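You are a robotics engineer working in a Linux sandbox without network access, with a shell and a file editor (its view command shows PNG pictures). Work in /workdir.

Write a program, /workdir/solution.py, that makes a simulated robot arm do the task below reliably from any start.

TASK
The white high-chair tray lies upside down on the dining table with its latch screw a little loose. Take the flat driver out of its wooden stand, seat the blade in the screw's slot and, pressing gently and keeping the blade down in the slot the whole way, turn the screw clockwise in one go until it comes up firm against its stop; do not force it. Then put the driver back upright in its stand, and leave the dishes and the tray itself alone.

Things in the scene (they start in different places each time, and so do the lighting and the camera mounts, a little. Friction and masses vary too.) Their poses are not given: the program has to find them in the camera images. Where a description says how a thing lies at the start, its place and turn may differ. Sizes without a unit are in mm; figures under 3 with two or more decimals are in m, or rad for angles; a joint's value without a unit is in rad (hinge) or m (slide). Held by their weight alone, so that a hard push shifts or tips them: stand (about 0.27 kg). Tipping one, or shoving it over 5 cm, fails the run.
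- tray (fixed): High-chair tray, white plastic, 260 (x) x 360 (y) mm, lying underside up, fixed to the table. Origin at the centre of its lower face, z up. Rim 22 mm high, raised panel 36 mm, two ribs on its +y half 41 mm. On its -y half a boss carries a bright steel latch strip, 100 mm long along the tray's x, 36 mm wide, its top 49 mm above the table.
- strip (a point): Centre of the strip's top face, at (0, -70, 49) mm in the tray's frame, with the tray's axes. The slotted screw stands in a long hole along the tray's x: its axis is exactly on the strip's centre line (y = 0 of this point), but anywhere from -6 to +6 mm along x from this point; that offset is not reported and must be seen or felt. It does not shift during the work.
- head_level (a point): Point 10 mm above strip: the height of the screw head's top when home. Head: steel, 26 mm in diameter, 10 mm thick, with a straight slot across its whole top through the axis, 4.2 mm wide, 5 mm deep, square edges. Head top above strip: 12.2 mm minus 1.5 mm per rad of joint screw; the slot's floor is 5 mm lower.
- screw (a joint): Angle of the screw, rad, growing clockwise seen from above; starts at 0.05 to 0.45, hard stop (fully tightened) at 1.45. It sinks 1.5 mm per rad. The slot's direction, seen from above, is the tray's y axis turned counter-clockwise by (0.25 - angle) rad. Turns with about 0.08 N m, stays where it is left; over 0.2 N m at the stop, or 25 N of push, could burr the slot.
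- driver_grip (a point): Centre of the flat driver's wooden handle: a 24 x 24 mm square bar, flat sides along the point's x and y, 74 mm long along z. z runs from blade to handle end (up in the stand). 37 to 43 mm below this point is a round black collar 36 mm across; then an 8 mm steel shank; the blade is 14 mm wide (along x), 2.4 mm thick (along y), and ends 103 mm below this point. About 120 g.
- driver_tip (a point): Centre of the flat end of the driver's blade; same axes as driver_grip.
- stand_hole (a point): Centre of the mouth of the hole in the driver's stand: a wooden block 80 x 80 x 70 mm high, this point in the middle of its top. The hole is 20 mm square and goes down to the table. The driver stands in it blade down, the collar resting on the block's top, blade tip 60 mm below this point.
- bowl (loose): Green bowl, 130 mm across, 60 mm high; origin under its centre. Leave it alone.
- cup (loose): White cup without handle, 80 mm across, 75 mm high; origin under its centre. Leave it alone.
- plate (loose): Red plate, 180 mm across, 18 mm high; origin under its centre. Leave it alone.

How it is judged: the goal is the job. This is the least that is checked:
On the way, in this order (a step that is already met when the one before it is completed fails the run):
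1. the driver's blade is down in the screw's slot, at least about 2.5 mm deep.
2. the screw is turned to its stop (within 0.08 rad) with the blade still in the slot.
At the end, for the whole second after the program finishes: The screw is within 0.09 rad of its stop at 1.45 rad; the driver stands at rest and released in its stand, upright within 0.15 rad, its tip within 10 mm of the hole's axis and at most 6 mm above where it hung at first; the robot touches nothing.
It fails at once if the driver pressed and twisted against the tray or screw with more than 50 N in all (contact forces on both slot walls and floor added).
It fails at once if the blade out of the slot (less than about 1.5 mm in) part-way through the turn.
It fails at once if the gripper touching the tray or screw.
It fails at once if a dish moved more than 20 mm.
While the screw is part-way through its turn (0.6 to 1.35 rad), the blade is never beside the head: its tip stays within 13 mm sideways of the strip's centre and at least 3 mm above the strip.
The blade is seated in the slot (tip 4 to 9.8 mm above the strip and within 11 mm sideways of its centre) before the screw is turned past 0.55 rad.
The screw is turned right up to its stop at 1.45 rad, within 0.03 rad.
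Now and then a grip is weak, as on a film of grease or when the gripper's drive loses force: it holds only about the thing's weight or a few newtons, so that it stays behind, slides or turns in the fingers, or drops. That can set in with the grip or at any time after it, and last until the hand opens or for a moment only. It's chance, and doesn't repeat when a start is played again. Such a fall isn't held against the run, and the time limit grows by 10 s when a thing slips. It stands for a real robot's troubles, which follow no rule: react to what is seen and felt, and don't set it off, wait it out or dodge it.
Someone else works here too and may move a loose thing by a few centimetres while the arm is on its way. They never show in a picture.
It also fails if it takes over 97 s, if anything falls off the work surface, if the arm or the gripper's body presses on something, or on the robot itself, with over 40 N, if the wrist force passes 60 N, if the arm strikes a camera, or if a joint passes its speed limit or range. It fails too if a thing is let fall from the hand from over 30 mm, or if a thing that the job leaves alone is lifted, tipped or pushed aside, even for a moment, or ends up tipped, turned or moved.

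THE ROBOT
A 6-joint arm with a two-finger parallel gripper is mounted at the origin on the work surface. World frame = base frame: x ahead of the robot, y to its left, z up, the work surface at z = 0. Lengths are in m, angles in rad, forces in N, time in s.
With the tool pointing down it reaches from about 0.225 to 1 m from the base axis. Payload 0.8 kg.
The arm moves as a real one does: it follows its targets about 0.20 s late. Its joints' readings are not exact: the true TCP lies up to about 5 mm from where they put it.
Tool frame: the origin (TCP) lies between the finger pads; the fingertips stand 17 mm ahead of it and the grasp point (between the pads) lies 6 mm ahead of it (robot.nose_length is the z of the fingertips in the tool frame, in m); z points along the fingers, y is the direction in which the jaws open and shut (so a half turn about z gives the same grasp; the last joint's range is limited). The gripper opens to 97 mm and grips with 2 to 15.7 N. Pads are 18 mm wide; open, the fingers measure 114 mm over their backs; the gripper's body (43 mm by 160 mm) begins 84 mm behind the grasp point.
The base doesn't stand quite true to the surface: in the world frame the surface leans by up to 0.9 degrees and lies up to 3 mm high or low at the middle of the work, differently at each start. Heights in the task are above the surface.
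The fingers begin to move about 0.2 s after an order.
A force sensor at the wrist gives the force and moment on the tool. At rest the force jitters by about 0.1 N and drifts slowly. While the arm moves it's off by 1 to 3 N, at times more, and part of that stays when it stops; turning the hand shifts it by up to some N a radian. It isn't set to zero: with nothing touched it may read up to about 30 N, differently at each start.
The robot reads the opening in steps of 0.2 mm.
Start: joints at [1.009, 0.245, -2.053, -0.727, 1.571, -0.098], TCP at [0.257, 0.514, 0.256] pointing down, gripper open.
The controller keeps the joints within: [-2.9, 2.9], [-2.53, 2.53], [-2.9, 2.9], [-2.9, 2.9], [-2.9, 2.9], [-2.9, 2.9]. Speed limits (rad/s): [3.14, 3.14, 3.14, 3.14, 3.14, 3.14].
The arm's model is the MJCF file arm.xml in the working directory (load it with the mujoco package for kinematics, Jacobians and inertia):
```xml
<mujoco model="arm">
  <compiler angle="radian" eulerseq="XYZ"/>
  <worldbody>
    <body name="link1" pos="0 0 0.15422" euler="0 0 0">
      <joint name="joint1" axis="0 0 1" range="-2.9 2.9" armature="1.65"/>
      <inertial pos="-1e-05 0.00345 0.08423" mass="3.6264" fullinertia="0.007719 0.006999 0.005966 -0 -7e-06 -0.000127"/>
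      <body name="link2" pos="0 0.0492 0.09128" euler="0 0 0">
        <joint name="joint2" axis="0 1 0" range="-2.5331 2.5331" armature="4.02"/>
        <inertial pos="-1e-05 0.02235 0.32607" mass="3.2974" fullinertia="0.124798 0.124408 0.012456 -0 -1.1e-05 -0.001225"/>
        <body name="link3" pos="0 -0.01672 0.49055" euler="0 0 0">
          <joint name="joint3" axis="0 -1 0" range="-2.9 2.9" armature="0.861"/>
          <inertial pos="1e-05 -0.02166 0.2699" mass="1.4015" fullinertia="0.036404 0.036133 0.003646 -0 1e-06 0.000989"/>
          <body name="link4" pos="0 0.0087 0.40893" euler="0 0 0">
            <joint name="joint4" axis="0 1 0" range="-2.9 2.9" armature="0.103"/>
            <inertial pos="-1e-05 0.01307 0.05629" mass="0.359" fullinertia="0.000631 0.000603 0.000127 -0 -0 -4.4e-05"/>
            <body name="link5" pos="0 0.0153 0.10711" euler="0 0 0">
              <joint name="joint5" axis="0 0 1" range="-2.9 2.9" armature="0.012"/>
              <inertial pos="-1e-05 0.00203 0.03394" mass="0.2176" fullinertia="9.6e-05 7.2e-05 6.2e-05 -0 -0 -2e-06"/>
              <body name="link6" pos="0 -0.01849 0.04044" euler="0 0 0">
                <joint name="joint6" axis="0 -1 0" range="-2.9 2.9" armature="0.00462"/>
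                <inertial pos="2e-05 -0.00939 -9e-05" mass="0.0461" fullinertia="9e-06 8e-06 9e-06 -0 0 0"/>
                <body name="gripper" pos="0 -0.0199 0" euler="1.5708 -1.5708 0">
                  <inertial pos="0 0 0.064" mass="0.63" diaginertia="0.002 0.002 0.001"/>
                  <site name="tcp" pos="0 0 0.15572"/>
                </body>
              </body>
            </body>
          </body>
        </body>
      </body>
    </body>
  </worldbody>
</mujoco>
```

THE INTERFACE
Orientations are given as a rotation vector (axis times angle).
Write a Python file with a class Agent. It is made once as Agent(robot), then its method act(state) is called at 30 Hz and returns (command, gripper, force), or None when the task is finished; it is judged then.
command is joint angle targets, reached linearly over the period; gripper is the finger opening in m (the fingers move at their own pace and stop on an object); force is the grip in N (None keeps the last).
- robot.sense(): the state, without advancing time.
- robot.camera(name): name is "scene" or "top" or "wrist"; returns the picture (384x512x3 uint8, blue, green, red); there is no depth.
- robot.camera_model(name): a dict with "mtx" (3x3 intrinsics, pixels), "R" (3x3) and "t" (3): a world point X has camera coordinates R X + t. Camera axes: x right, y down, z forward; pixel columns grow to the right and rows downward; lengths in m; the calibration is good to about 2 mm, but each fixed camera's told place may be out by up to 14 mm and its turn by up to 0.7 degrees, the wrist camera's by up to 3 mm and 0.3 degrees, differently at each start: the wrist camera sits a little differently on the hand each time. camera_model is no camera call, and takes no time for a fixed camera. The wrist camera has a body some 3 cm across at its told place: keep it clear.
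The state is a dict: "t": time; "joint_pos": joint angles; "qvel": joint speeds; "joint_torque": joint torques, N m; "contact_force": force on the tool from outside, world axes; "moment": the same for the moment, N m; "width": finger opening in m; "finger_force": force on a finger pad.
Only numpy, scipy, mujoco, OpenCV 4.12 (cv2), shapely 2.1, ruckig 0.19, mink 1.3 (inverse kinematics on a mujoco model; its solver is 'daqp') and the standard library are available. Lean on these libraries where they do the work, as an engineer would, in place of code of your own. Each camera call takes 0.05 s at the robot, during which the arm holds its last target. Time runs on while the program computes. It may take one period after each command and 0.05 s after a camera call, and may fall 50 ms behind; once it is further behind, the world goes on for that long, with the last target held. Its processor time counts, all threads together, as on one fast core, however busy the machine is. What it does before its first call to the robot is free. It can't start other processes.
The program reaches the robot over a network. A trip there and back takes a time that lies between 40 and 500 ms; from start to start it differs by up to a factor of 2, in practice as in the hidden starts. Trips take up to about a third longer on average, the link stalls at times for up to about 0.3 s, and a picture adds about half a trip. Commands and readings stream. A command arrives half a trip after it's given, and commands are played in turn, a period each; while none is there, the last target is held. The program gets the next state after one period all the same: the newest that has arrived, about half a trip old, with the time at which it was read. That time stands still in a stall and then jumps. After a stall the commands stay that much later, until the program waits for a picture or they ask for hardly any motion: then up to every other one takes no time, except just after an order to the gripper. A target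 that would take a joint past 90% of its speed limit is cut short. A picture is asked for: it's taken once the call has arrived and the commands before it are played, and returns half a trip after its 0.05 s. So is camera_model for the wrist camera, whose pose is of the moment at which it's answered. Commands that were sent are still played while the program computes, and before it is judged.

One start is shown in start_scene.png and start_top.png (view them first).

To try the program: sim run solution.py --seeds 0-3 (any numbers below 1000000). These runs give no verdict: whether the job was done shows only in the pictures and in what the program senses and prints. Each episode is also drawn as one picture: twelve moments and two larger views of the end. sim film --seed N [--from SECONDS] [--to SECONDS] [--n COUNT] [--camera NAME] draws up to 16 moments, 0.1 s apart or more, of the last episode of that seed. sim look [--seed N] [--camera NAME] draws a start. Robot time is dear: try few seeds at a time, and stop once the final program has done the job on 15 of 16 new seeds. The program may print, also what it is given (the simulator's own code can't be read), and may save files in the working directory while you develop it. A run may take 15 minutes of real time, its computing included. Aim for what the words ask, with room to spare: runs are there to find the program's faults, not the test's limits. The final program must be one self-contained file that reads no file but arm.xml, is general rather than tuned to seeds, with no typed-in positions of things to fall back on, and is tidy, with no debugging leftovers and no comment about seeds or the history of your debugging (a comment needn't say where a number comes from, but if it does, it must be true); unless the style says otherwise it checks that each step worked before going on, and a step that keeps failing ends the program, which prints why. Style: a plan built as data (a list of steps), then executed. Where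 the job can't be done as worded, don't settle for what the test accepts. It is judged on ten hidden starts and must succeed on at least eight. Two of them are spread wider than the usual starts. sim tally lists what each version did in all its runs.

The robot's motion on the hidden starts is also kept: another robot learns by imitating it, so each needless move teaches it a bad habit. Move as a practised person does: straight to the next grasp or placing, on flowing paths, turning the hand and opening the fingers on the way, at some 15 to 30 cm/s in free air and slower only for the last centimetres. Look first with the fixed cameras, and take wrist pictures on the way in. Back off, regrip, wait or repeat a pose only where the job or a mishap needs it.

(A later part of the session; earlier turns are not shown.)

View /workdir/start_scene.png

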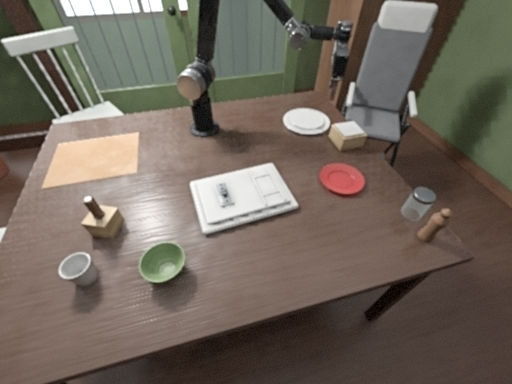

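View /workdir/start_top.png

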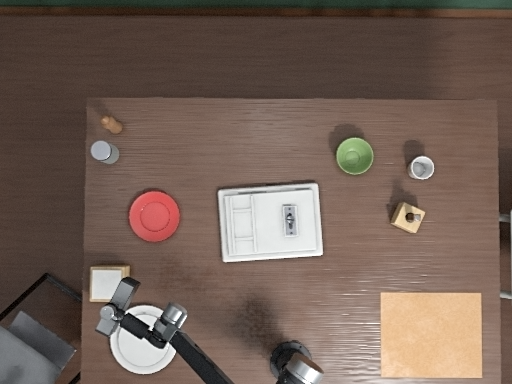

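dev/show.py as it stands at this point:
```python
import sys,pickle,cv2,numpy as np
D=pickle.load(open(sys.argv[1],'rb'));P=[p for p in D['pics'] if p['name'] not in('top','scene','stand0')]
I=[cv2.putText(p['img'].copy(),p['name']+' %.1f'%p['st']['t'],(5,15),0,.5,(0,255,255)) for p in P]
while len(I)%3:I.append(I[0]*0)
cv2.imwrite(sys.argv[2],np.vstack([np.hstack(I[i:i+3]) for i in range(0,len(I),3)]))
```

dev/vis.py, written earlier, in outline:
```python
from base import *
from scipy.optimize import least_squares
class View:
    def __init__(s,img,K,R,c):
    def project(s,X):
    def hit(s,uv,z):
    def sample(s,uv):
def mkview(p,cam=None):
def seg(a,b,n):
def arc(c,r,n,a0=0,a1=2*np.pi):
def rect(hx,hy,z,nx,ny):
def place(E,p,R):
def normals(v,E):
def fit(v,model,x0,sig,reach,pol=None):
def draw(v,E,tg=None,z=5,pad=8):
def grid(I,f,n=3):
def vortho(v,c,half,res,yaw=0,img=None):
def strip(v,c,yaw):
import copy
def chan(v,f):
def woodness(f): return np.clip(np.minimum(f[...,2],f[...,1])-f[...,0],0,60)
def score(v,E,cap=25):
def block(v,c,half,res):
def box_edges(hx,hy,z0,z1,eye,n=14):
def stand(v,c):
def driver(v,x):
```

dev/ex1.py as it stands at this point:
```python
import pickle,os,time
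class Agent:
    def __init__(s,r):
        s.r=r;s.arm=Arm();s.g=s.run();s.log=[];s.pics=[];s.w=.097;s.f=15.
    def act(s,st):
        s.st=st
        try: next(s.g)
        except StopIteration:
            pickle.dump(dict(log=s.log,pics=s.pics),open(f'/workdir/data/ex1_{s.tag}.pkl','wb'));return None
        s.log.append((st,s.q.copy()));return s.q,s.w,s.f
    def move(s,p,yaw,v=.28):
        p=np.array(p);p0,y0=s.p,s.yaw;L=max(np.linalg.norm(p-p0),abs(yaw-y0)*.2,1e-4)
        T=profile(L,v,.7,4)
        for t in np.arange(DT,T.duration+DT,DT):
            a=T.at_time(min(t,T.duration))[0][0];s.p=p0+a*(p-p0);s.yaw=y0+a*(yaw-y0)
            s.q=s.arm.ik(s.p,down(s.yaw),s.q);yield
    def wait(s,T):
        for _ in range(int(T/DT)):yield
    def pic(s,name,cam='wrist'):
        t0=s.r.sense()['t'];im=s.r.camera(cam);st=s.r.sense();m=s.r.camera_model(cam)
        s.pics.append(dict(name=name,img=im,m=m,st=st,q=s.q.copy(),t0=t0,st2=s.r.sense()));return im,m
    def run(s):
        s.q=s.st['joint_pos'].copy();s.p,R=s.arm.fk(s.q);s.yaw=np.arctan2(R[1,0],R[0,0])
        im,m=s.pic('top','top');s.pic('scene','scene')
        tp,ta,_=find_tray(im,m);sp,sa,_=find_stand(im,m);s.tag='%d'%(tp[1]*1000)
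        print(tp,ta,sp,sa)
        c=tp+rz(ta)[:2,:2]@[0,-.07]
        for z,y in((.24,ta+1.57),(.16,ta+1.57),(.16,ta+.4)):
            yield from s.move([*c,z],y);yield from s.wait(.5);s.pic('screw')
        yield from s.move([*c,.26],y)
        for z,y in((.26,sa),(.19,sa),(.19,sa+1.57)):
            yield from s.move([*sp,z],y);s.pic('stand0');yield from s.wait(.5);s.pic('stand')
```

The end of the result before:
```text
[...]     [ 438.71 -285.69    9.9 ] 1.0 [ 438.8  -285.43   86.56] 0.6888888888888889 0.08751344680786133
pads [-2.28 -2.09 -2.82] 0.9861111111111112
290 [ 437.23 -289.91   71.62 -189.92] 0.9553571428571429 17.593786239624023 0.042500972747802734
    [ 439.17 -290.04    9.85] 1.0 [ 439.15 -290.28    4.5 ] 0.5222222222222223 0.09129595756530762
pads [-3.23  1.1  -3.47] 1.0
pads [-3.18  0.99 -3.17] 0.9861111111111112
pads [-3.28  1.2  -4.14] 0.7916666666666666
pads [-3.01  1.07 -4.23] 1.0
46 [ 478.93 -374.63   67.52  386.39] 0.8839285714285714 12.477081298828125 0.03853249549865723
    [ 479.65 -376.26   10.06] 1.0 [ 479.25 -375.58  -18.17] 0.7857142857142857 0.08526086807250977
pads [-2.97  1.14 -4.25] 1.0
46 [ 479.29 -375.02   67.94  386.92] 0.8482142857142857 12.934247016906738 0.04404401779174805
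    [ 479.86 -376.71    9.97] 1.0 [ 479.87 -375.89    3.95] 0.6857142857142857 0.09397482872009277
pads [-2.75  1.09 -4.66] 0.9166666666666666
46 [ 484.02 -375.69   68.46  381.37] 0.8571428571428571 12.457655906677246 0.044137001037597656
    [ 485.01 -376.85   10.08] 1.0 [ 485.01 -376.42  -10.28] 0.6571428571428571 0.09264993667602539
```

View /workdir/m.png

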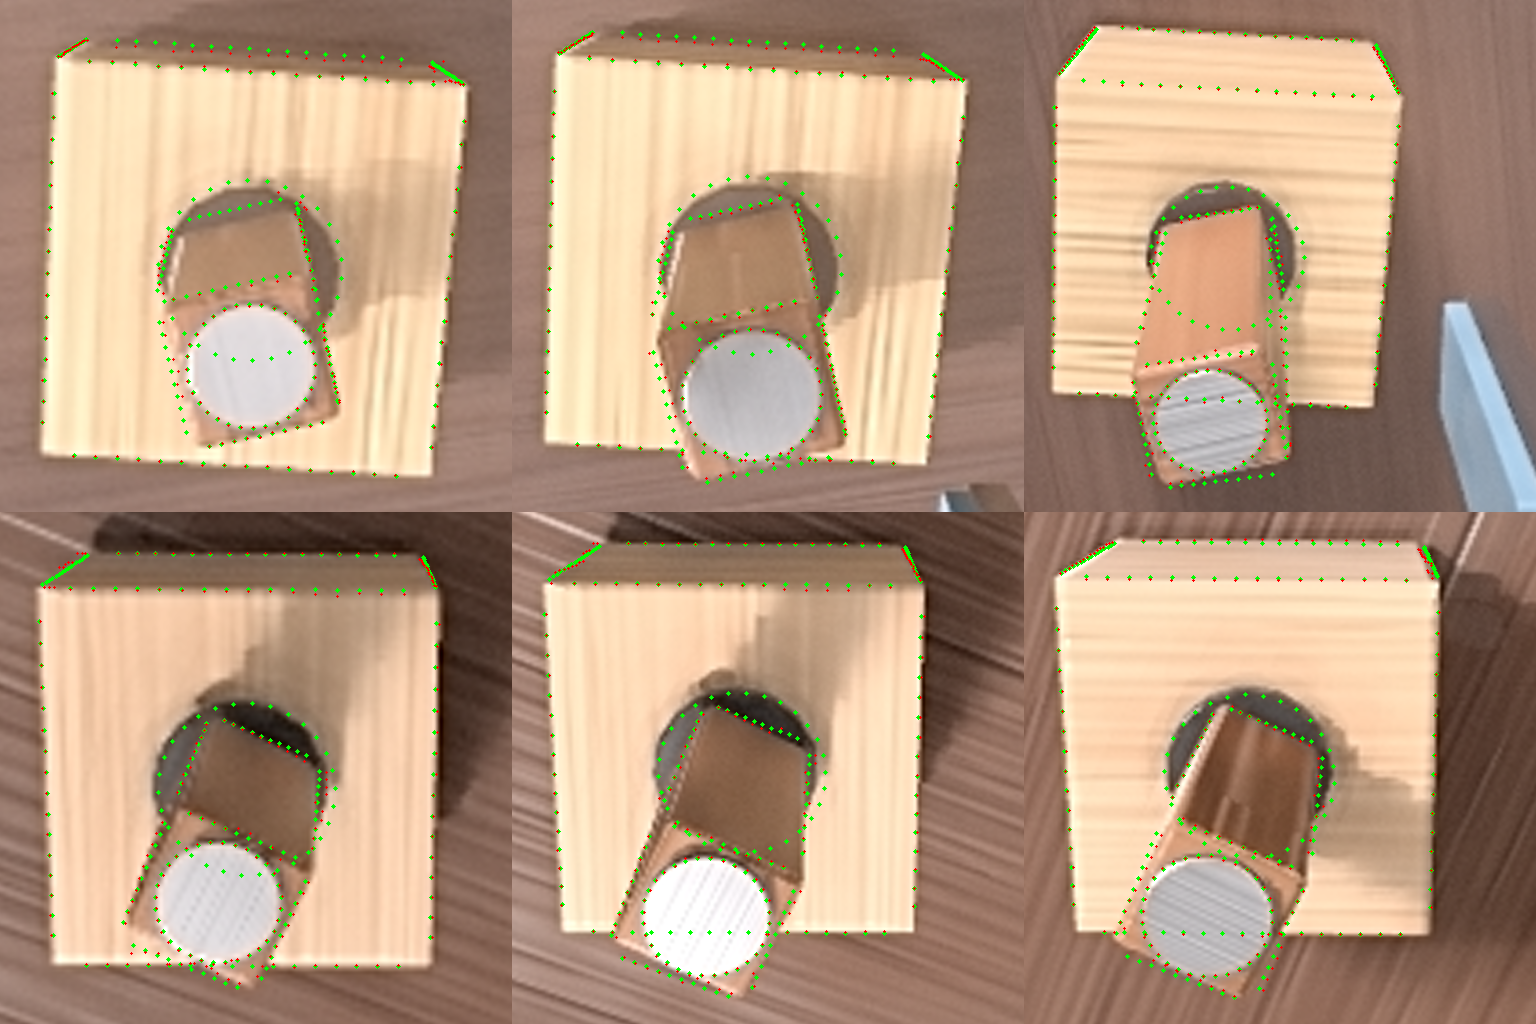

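```bash
cd /workdir; python - <<'E'
s=open('dev/ex1.py').read()
s=s[:s.index("        for z,y in((.24")].replace('ex1_','ex2_')+'''
        s.e=np.zeros(3)
        yield from s.move([*sp,.21],0);yield from s.wait(.3)
        v=s.view('stand');P,R=s.arm.fk(s.pics[-1]['st']['joint_pos'])
        e,q,*_=pads(v.img,v.K,R.T@v.R,R.T@(v.c-P),s.st['width']);print('pads',e,q);s.e=e*[1,1,0];v.c=v.c-R@s.e
        x,q,*_=stand(v,[*sp,.07]);y,q1,z,q2,*_=driver(v,x);print(x,q,y,z,q2)
        yield from s.move([*z[:2],x[2]+.006+.004+.017],z[2],.15);yield from s.wait(.4);s.view('grasp')
        s.w=0;s.f=15.7;yield from s.wait(1.6);print('width',s.st['width'],s.st['finger_force']);s.view('closed')
        L=.087;gp=s.p.copy();gy=s.yaw
        yield from s.move(s.p+[0,0,.09],s.yaw,.15)
        yield from s.move([*c,.061+.035+L],ta+1.57);yield from s.wait(.3);v=s.view('hover')
        x,q,sc,E,tg=strip(v,[*c,.049],ta);print(x,q,sc)
        def slot(y): return place(place(np.vstack([seg((.0021,-.01,0),(.0021,.01,0),16),seg((-.0021,.01,0),(-.0021,-.01,0),16)]),[y[0],0,.0118],rz(y[1])),x[:3],rz(x[3]))
        best=min((v.sample(v.project(place(place(np.vstack([seg((d,-.01,0),(d,.01,0),12) for d in(-.001,0,.001)]),[a,0,.0118],rz(b)),x[:3],rz(x[3]))[None,:,:3])).mean(),a,b) for a in np.arange(-.007,.0071,.001) for b in np.arange(-.3,.31,.1))
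        y,q,tg2=fit(v,slot,best[1:],[.002,.1],[2,1.5],1);print(y,q)
        h=x[:3]+rz(x[3])@[y[0],0,.0118];ya=x[3]+y[1]+np.pi/2
        yield from s.move(h+[0,0,L+.003],ya,.1);yield from s.wait(.6);s.view('near')
        F=[]
        for _ in range(10): yield;F.append(s.st['contact_force'][2])
        f0=np.mean(F)
        def go(): s.q=s.arm.ik(s.p,down(s.yaw),s.q)
        while s.st['contact_force'][2]-f0<1.5 and s.p[2]>h[2]+L-.009:
            s.p=s.p-[0,0,.0015*DT];go();yield
        print('depth',h[2]+L-s.p[2],s.st['t']);yield from s.wait(1);s.view('seated')
        stop=x[3]-1.2+np.pi/2-.13;print('stop',stop)
        M=[]
        while s.yaw>stop-.08:
            w=.3 if s.yaw>stop+.15 else .04
            s.yaw-=w*DT;s.p=s.p+[0,0,-.0015*w*DT+np.clip((s.st['contact_force'][2]-f0-3)*.0002,-.001,.001)*DT];go();yield
            M.append(s.st['moment'][2])
            if w<.1 and np.mean(M[-3:])-np.mean(M[-60:-40])>.06:break
        print('end',s.yaw,s.st['t']);yield from s.wait(1);s.view('turned')
        yield from s.move(s.p,s.yaw+.12);yield from s.move(s.p+[0,0,.045],s.yaw,.1);yield from s.wait(.3);s.view('after')
        yield from s.move(gp+[0,0,.09],gy);yield from s.wait(.3);s.view('back')
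        yield from s.move(gp+[0,0,.001],gy,.08);yield from s.wait(.5);s.w=.06;yield from s.wait(1)
        yield from s.move(gp+[0,0,.11],gy);yield from s.wait(.3);s.view('end')
    def view(s,n):
        s.pic(n);v=mkview(s.pics[-1]);v.c=v.c-s.arm.fk(s.q)[1]@s.e;return v
'''
open('dev/ex2.py','w').write(s)
E
(cat dev/base.py; tail -n +2 dev/vis.py; cat dev/ex2.py) > run.py; sim run run.py --seeds 0-1;i=0; for f in data/ex2*; do python dev/show.py $f m$i.png; i=$((i+1)); done
```

View /workdir/m0.png

View /workdir/m1.png

```text
seed 0: ran (44.01 s, 0.26 s of it while the program computed)
  peaks (forces smoothed over 0.04 s; joint_speed as a share of its limit): {'wrist_N': 4.13, 'joint_speed': 0.24}
  printed:
    [0.62141418 0.04643892] -0.2999470398856623 [ 0.486 -0.373] 0.39269908169872414
    pads [-0.00257034  0.00152063 -0.00486417] 1.0
    [ 0.48141315 -0.37257447  0.06711391  0.38173   ] 0.8263888888888888 [ 0.48209738 -0.37451953  0.01008885] [ 0.48125228 -0.37412191 -0.06586117] 0.7111111111111111
    width 0.02394 15.700638592243195
    [ 0.59344751 -0.02300037  0.04872674 -0.28241251] 0.9821428571428571 0.5246526002883911
    [ 0.00358085 -0.19958236] 0.90625
    depth 0.005899999999999017 21.2333
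    stop -0.04161618213515628
    end -0.1225318767815931 31.6667
seed 1: ran (42.58 s, 0.21 s of it while the program computed)
  peaks (forces smoothed over 0.04 s; joint_speed as a share of its limit): {'wrist_N': 12.25, 'joint_speed': 0.24}
  printed:
    [0.61456581 0.29044934] 0.26916747236328753 [ 0.432 -0.262] -0.1308996938995747
    pads [-0.00257818 -0.00183974 -0.00263974] 0.9027777777777778
    [ 0.439227   -0.28766114  0.07136143 -0.19931563] 0.8214285714285714 [ 0.44126529 -0.28838504  0.00986355] [ 0.44077285 -0.2882617   0.09742773] 0.7428571428571429
    width 0.02394 15.683709383010864
    [0.64469185 0.19730792 0.04675065 0.27611024] 0.8214285714285714 0.608757734298706
    [-7.82830626e-05  2.19767520e-01] 0.625
    depth 0.0012499999999995293 18.0583
    stop 0.5169065676035048
    end 0.43600742123048597 29.8917
seed 0 drawn, picture: /workdir/pics/film_6_0.png
seed 1 drawn, picture: /workdir/pics/film_6_1.png
2 run
```

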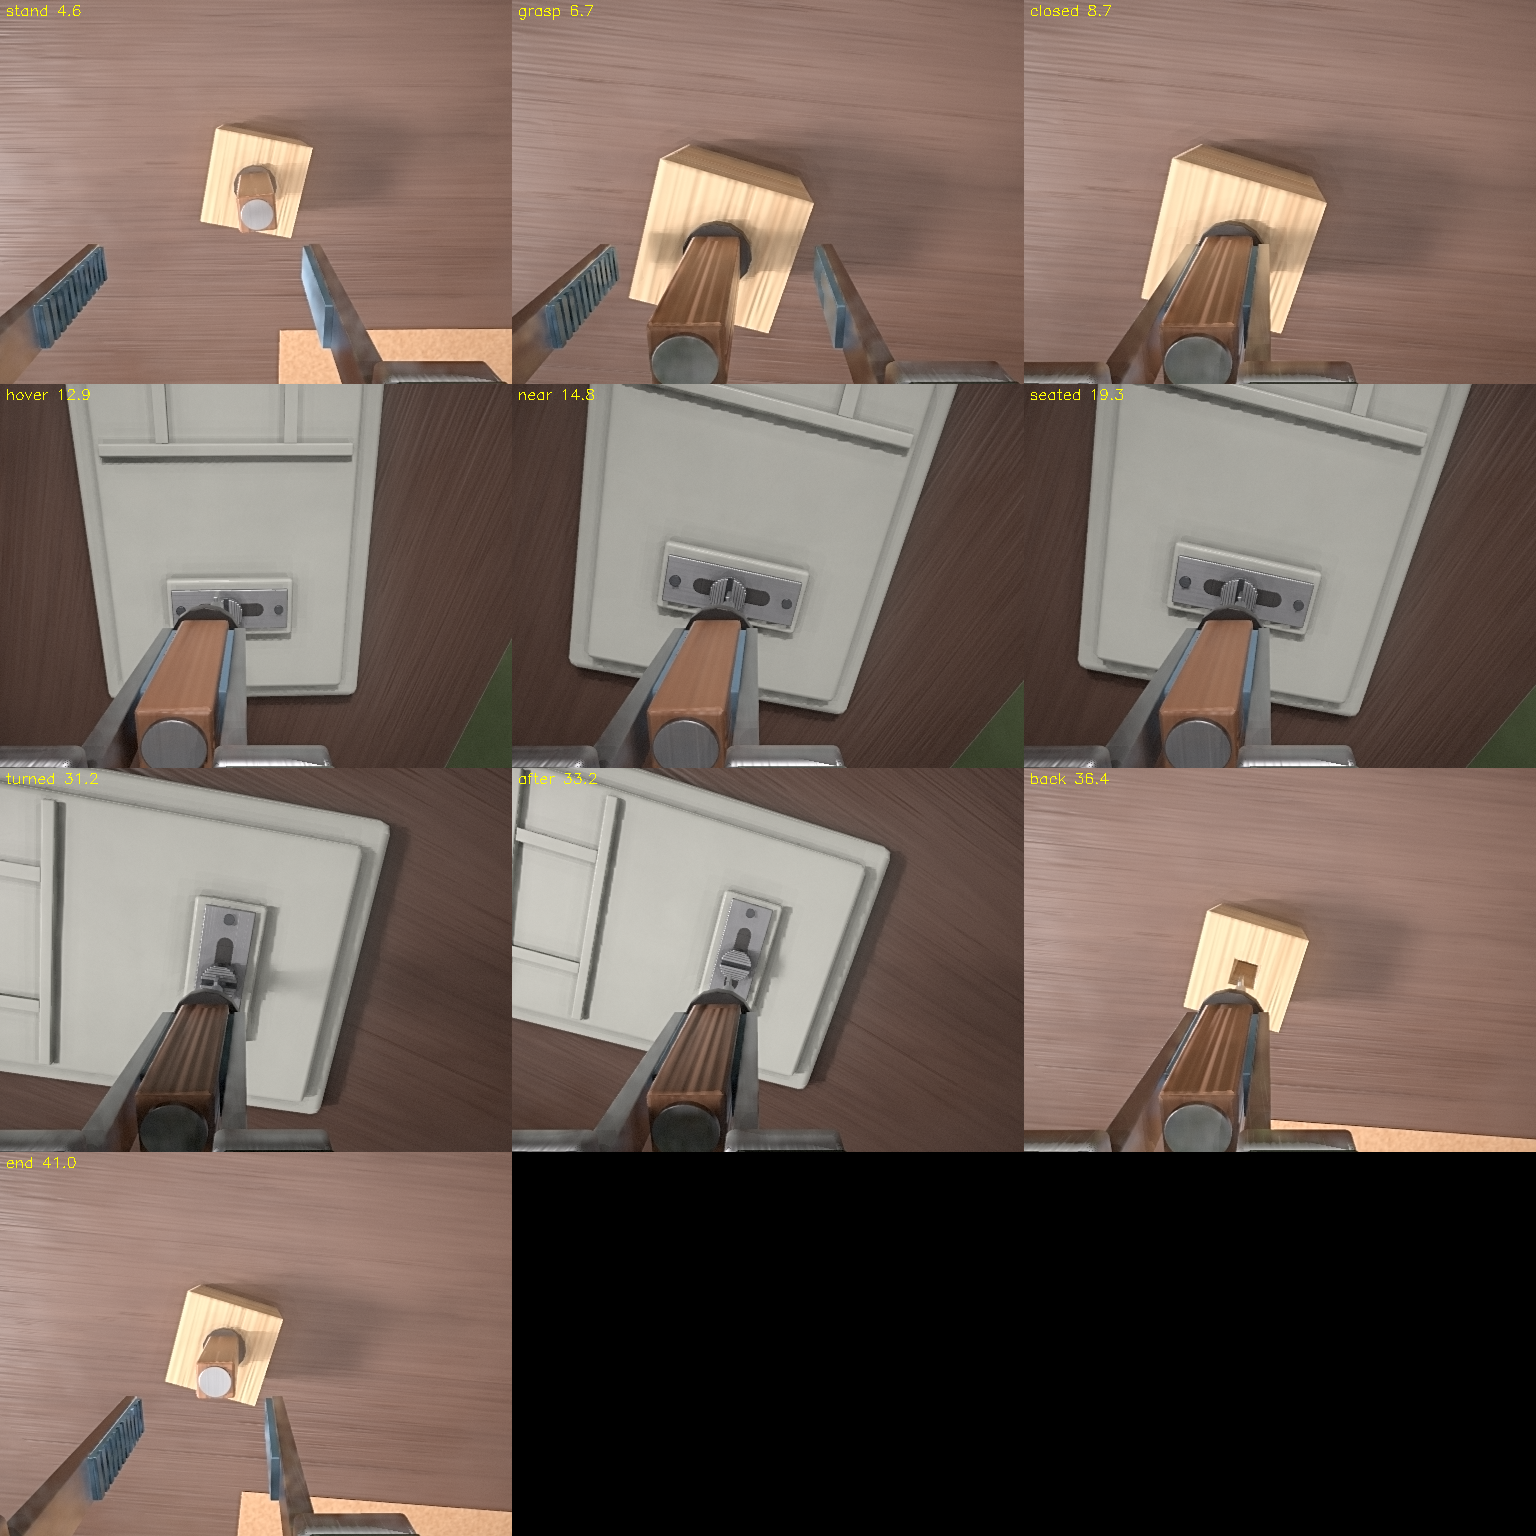

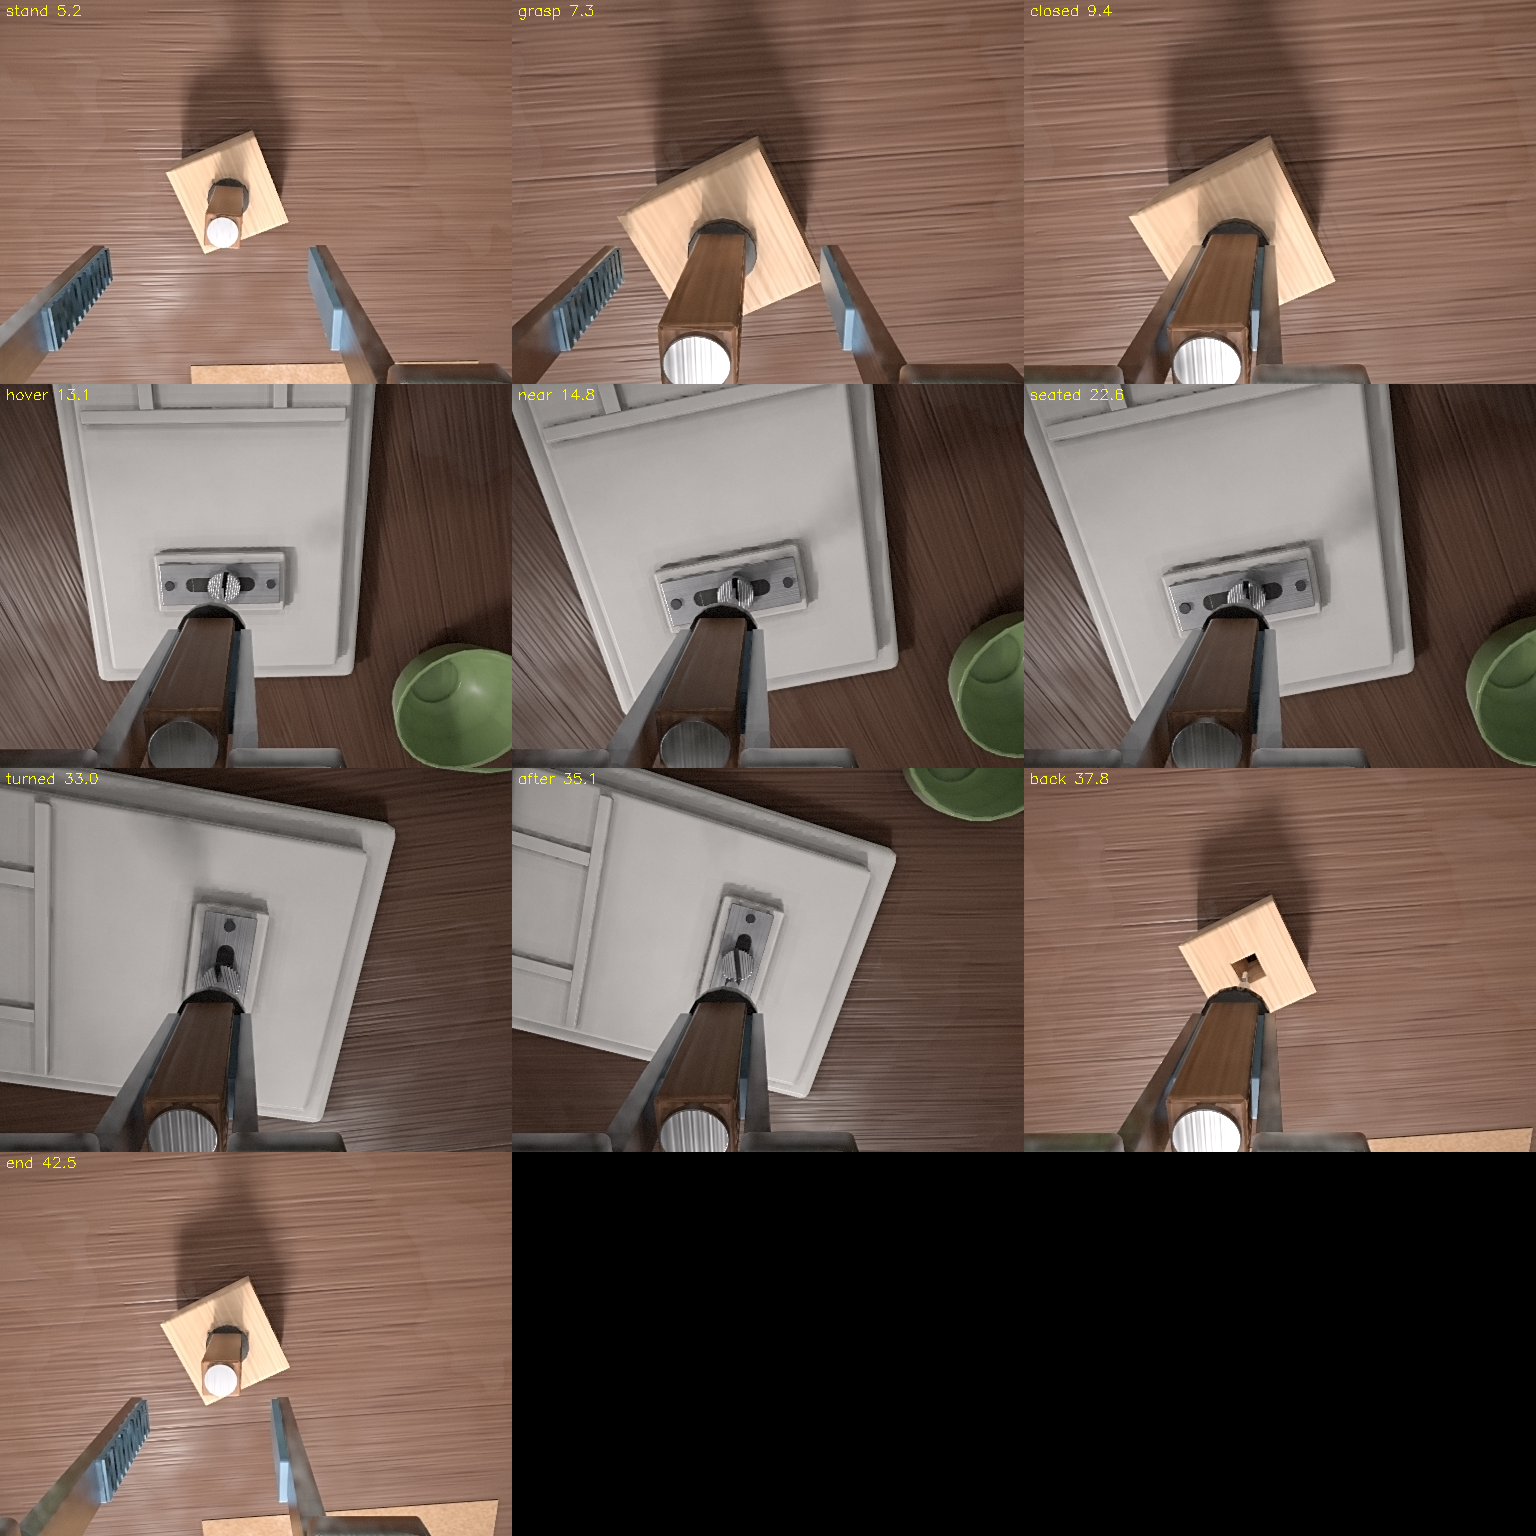

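```bash
cd /workdir; cat > dev/plot.py <<'E'
import cv2,numpy as np
def plot(t,series,f=None,W=1500,H=130):
    out=[]
    for name,y in series:
        y=np.array(y,float);y=y.reshape(len(t),-1);im=np.full((H,W,3),255,np.uint8);lo,hi=y.min(),y.max()+1e-9
        X=((np.array(t)-t[0])/(t[-1]-t[0])*(W-1))
        for s in range(int(t[0])+1,int(t[-1])+1):
            x=int((s-t[0])/(t[-1]-t[0])*(W-1));cv2.line(im,(x,0),(x,H),(225,225,225));cv2.putText(im,str(s),(x,H-3),0,.35,(0,0,0))
        if lo<0<hi: z=int(H-5-(0-lo)/(hi-lo)*(H-10));cv2.line(im,(0,z),(W,z),(200,200,200))
        for k in range(y.shape[1]):
            cv2.polylines(im,[np.column_stack([X,H-5-(y[:,k]-lo)/(hi-lo)*(H-10)]).astype(np.int32)],False,[(0,0,220),(0,150,0),(220,0,0)][k%3],1,cv2.LINE_AA)
        cv2.putText(im,f'{name} [{lo:.3f}, {hi:.3f}]',(5,14),0,.5,(0,0,0));im[-1]=0;out.append(im)
    out=np.vstack(out)
    if f:cv2.imwrite(f,out)
    return out
E
cat > dev/a6.py <<'E'
import sys;sys.path.insert(0,'dev')
from vis import *;from plot import plot;import pickle,glob
A=Arm();I=[];O=[]
for f in sorted(glob.glob('data/ex2*')):
    D=pickle.load(open(f,'rb'))
    for p in D['pics']:
        if p['name'] in('hover','near','after','back'): I.append(cv2.resize(p['img'][185:249,185:249],(384,384),interpolation=cv2.INTER_CUBIC))
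    L=[l for l in D['log'] if 15<l[0]['t']<35];t=[l[0]['t'] for l in L]
    P=[A.fk(l[0]['joint_pos']) for l in L];Q=[A.fk(l[1]) for l in L];F=np.array([l[0]['contact_force'] for l in L]);M=np.array([l[0]['moment'] for l in L])
    O.append(plot(t,[('z',[[a[0][2]*1e3,b[0][2]*1e3] for a,b in zip(P,Q)]),('q6',[[l[0]['joint_pos'][5],l[1][5]] for l in L]),('Fz',F[:,2]-F[0,2]),('Fxy',F[:,:2]-F[0,:2]),('Mz',M[:,2]-M[0,2]),('Mxy',M[:,:2]-M[0,:2]),('tau6',[l[0]['joint_torque'][5] for l in L]),('w',[l[0]['width']*1e3 for l in L]),('ff',[l[0]['finger_force'] for l in L])],H=100))
grid(I,'m.png',4);cv2.imwrite('m2.png',np.vstack(O))
print([(round(l[0]['t'],2),round(l[0]['width']*1e3,1),round(l[0]['finger_force'],1)) for l in D['log'] if 7.3<l[0]['t']<9.2])
E
python dev/a6.py
```

View /workdir/m.png

View /workdir/m2.png

```text
[(7.5, 96.6, 0.0), (7.54, 96.6, 0.0), (7.57, 96.6, 0.0), (7.6, 96.6, 0.0), (7.62, 96.6, 0.0), (7.67, 96.6, 0.0), (7.71, 96.6, 0.0), (7.74, 96.6, 0.0), (7.77, 96.6, 0.0), (7.79, 96.6, 0.0), (7.82, 96.6, 0.0), (7.88, 94.1, 0.0), (7.91, 90.5, 0.0), (7.94, 86.3, 0.0), (7.97, 81.7, 0.0), (8.0, 78.1, 0.0), (8.02, 75.8, 0.0), (8.07, 67.2, 0.0), (8.1, 63.4, 0.0), (8.13, 58.6, 0.0), (8.17, 53.8, 0.0), (8.2, 48.7, 0.0), (8.24, 42.6, 0.0), (8.28, 37.6, 0.0), (8.31, 32.8, 0.0), (8.34, 27.7, 0.0), (8.38, 23.9, 15.6), (8.41, 23.9, 15.6), (8.43, 23.9, 15.6), (8.47, 23.9, 15.6), (8.49, 23.9, 15.6), (8.54, 23.9, 15.6), (8.57, 23.9, 15.7), (8.61, 23.9, 15.7), (8.64, 23.9, 15.7), (8.67, 23.9, 15.7), (8.71, 23.9, 15.7), (8.73, 23.9, 15.7), (8.77, 23.9, 15.7), (8.81, 23.9, 15.7), (8.84, 23.9, 15.7), (8.87, 23.9, 15.7), (8.91, 23.9, 15.7), (8.94, 23.9, 15.7), (8.97, 23.9, 15.7), (9.0, 23.9, 15.7), (9.03, 23.9, 15.7), (9.07, 23.9, 15.7)]
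```

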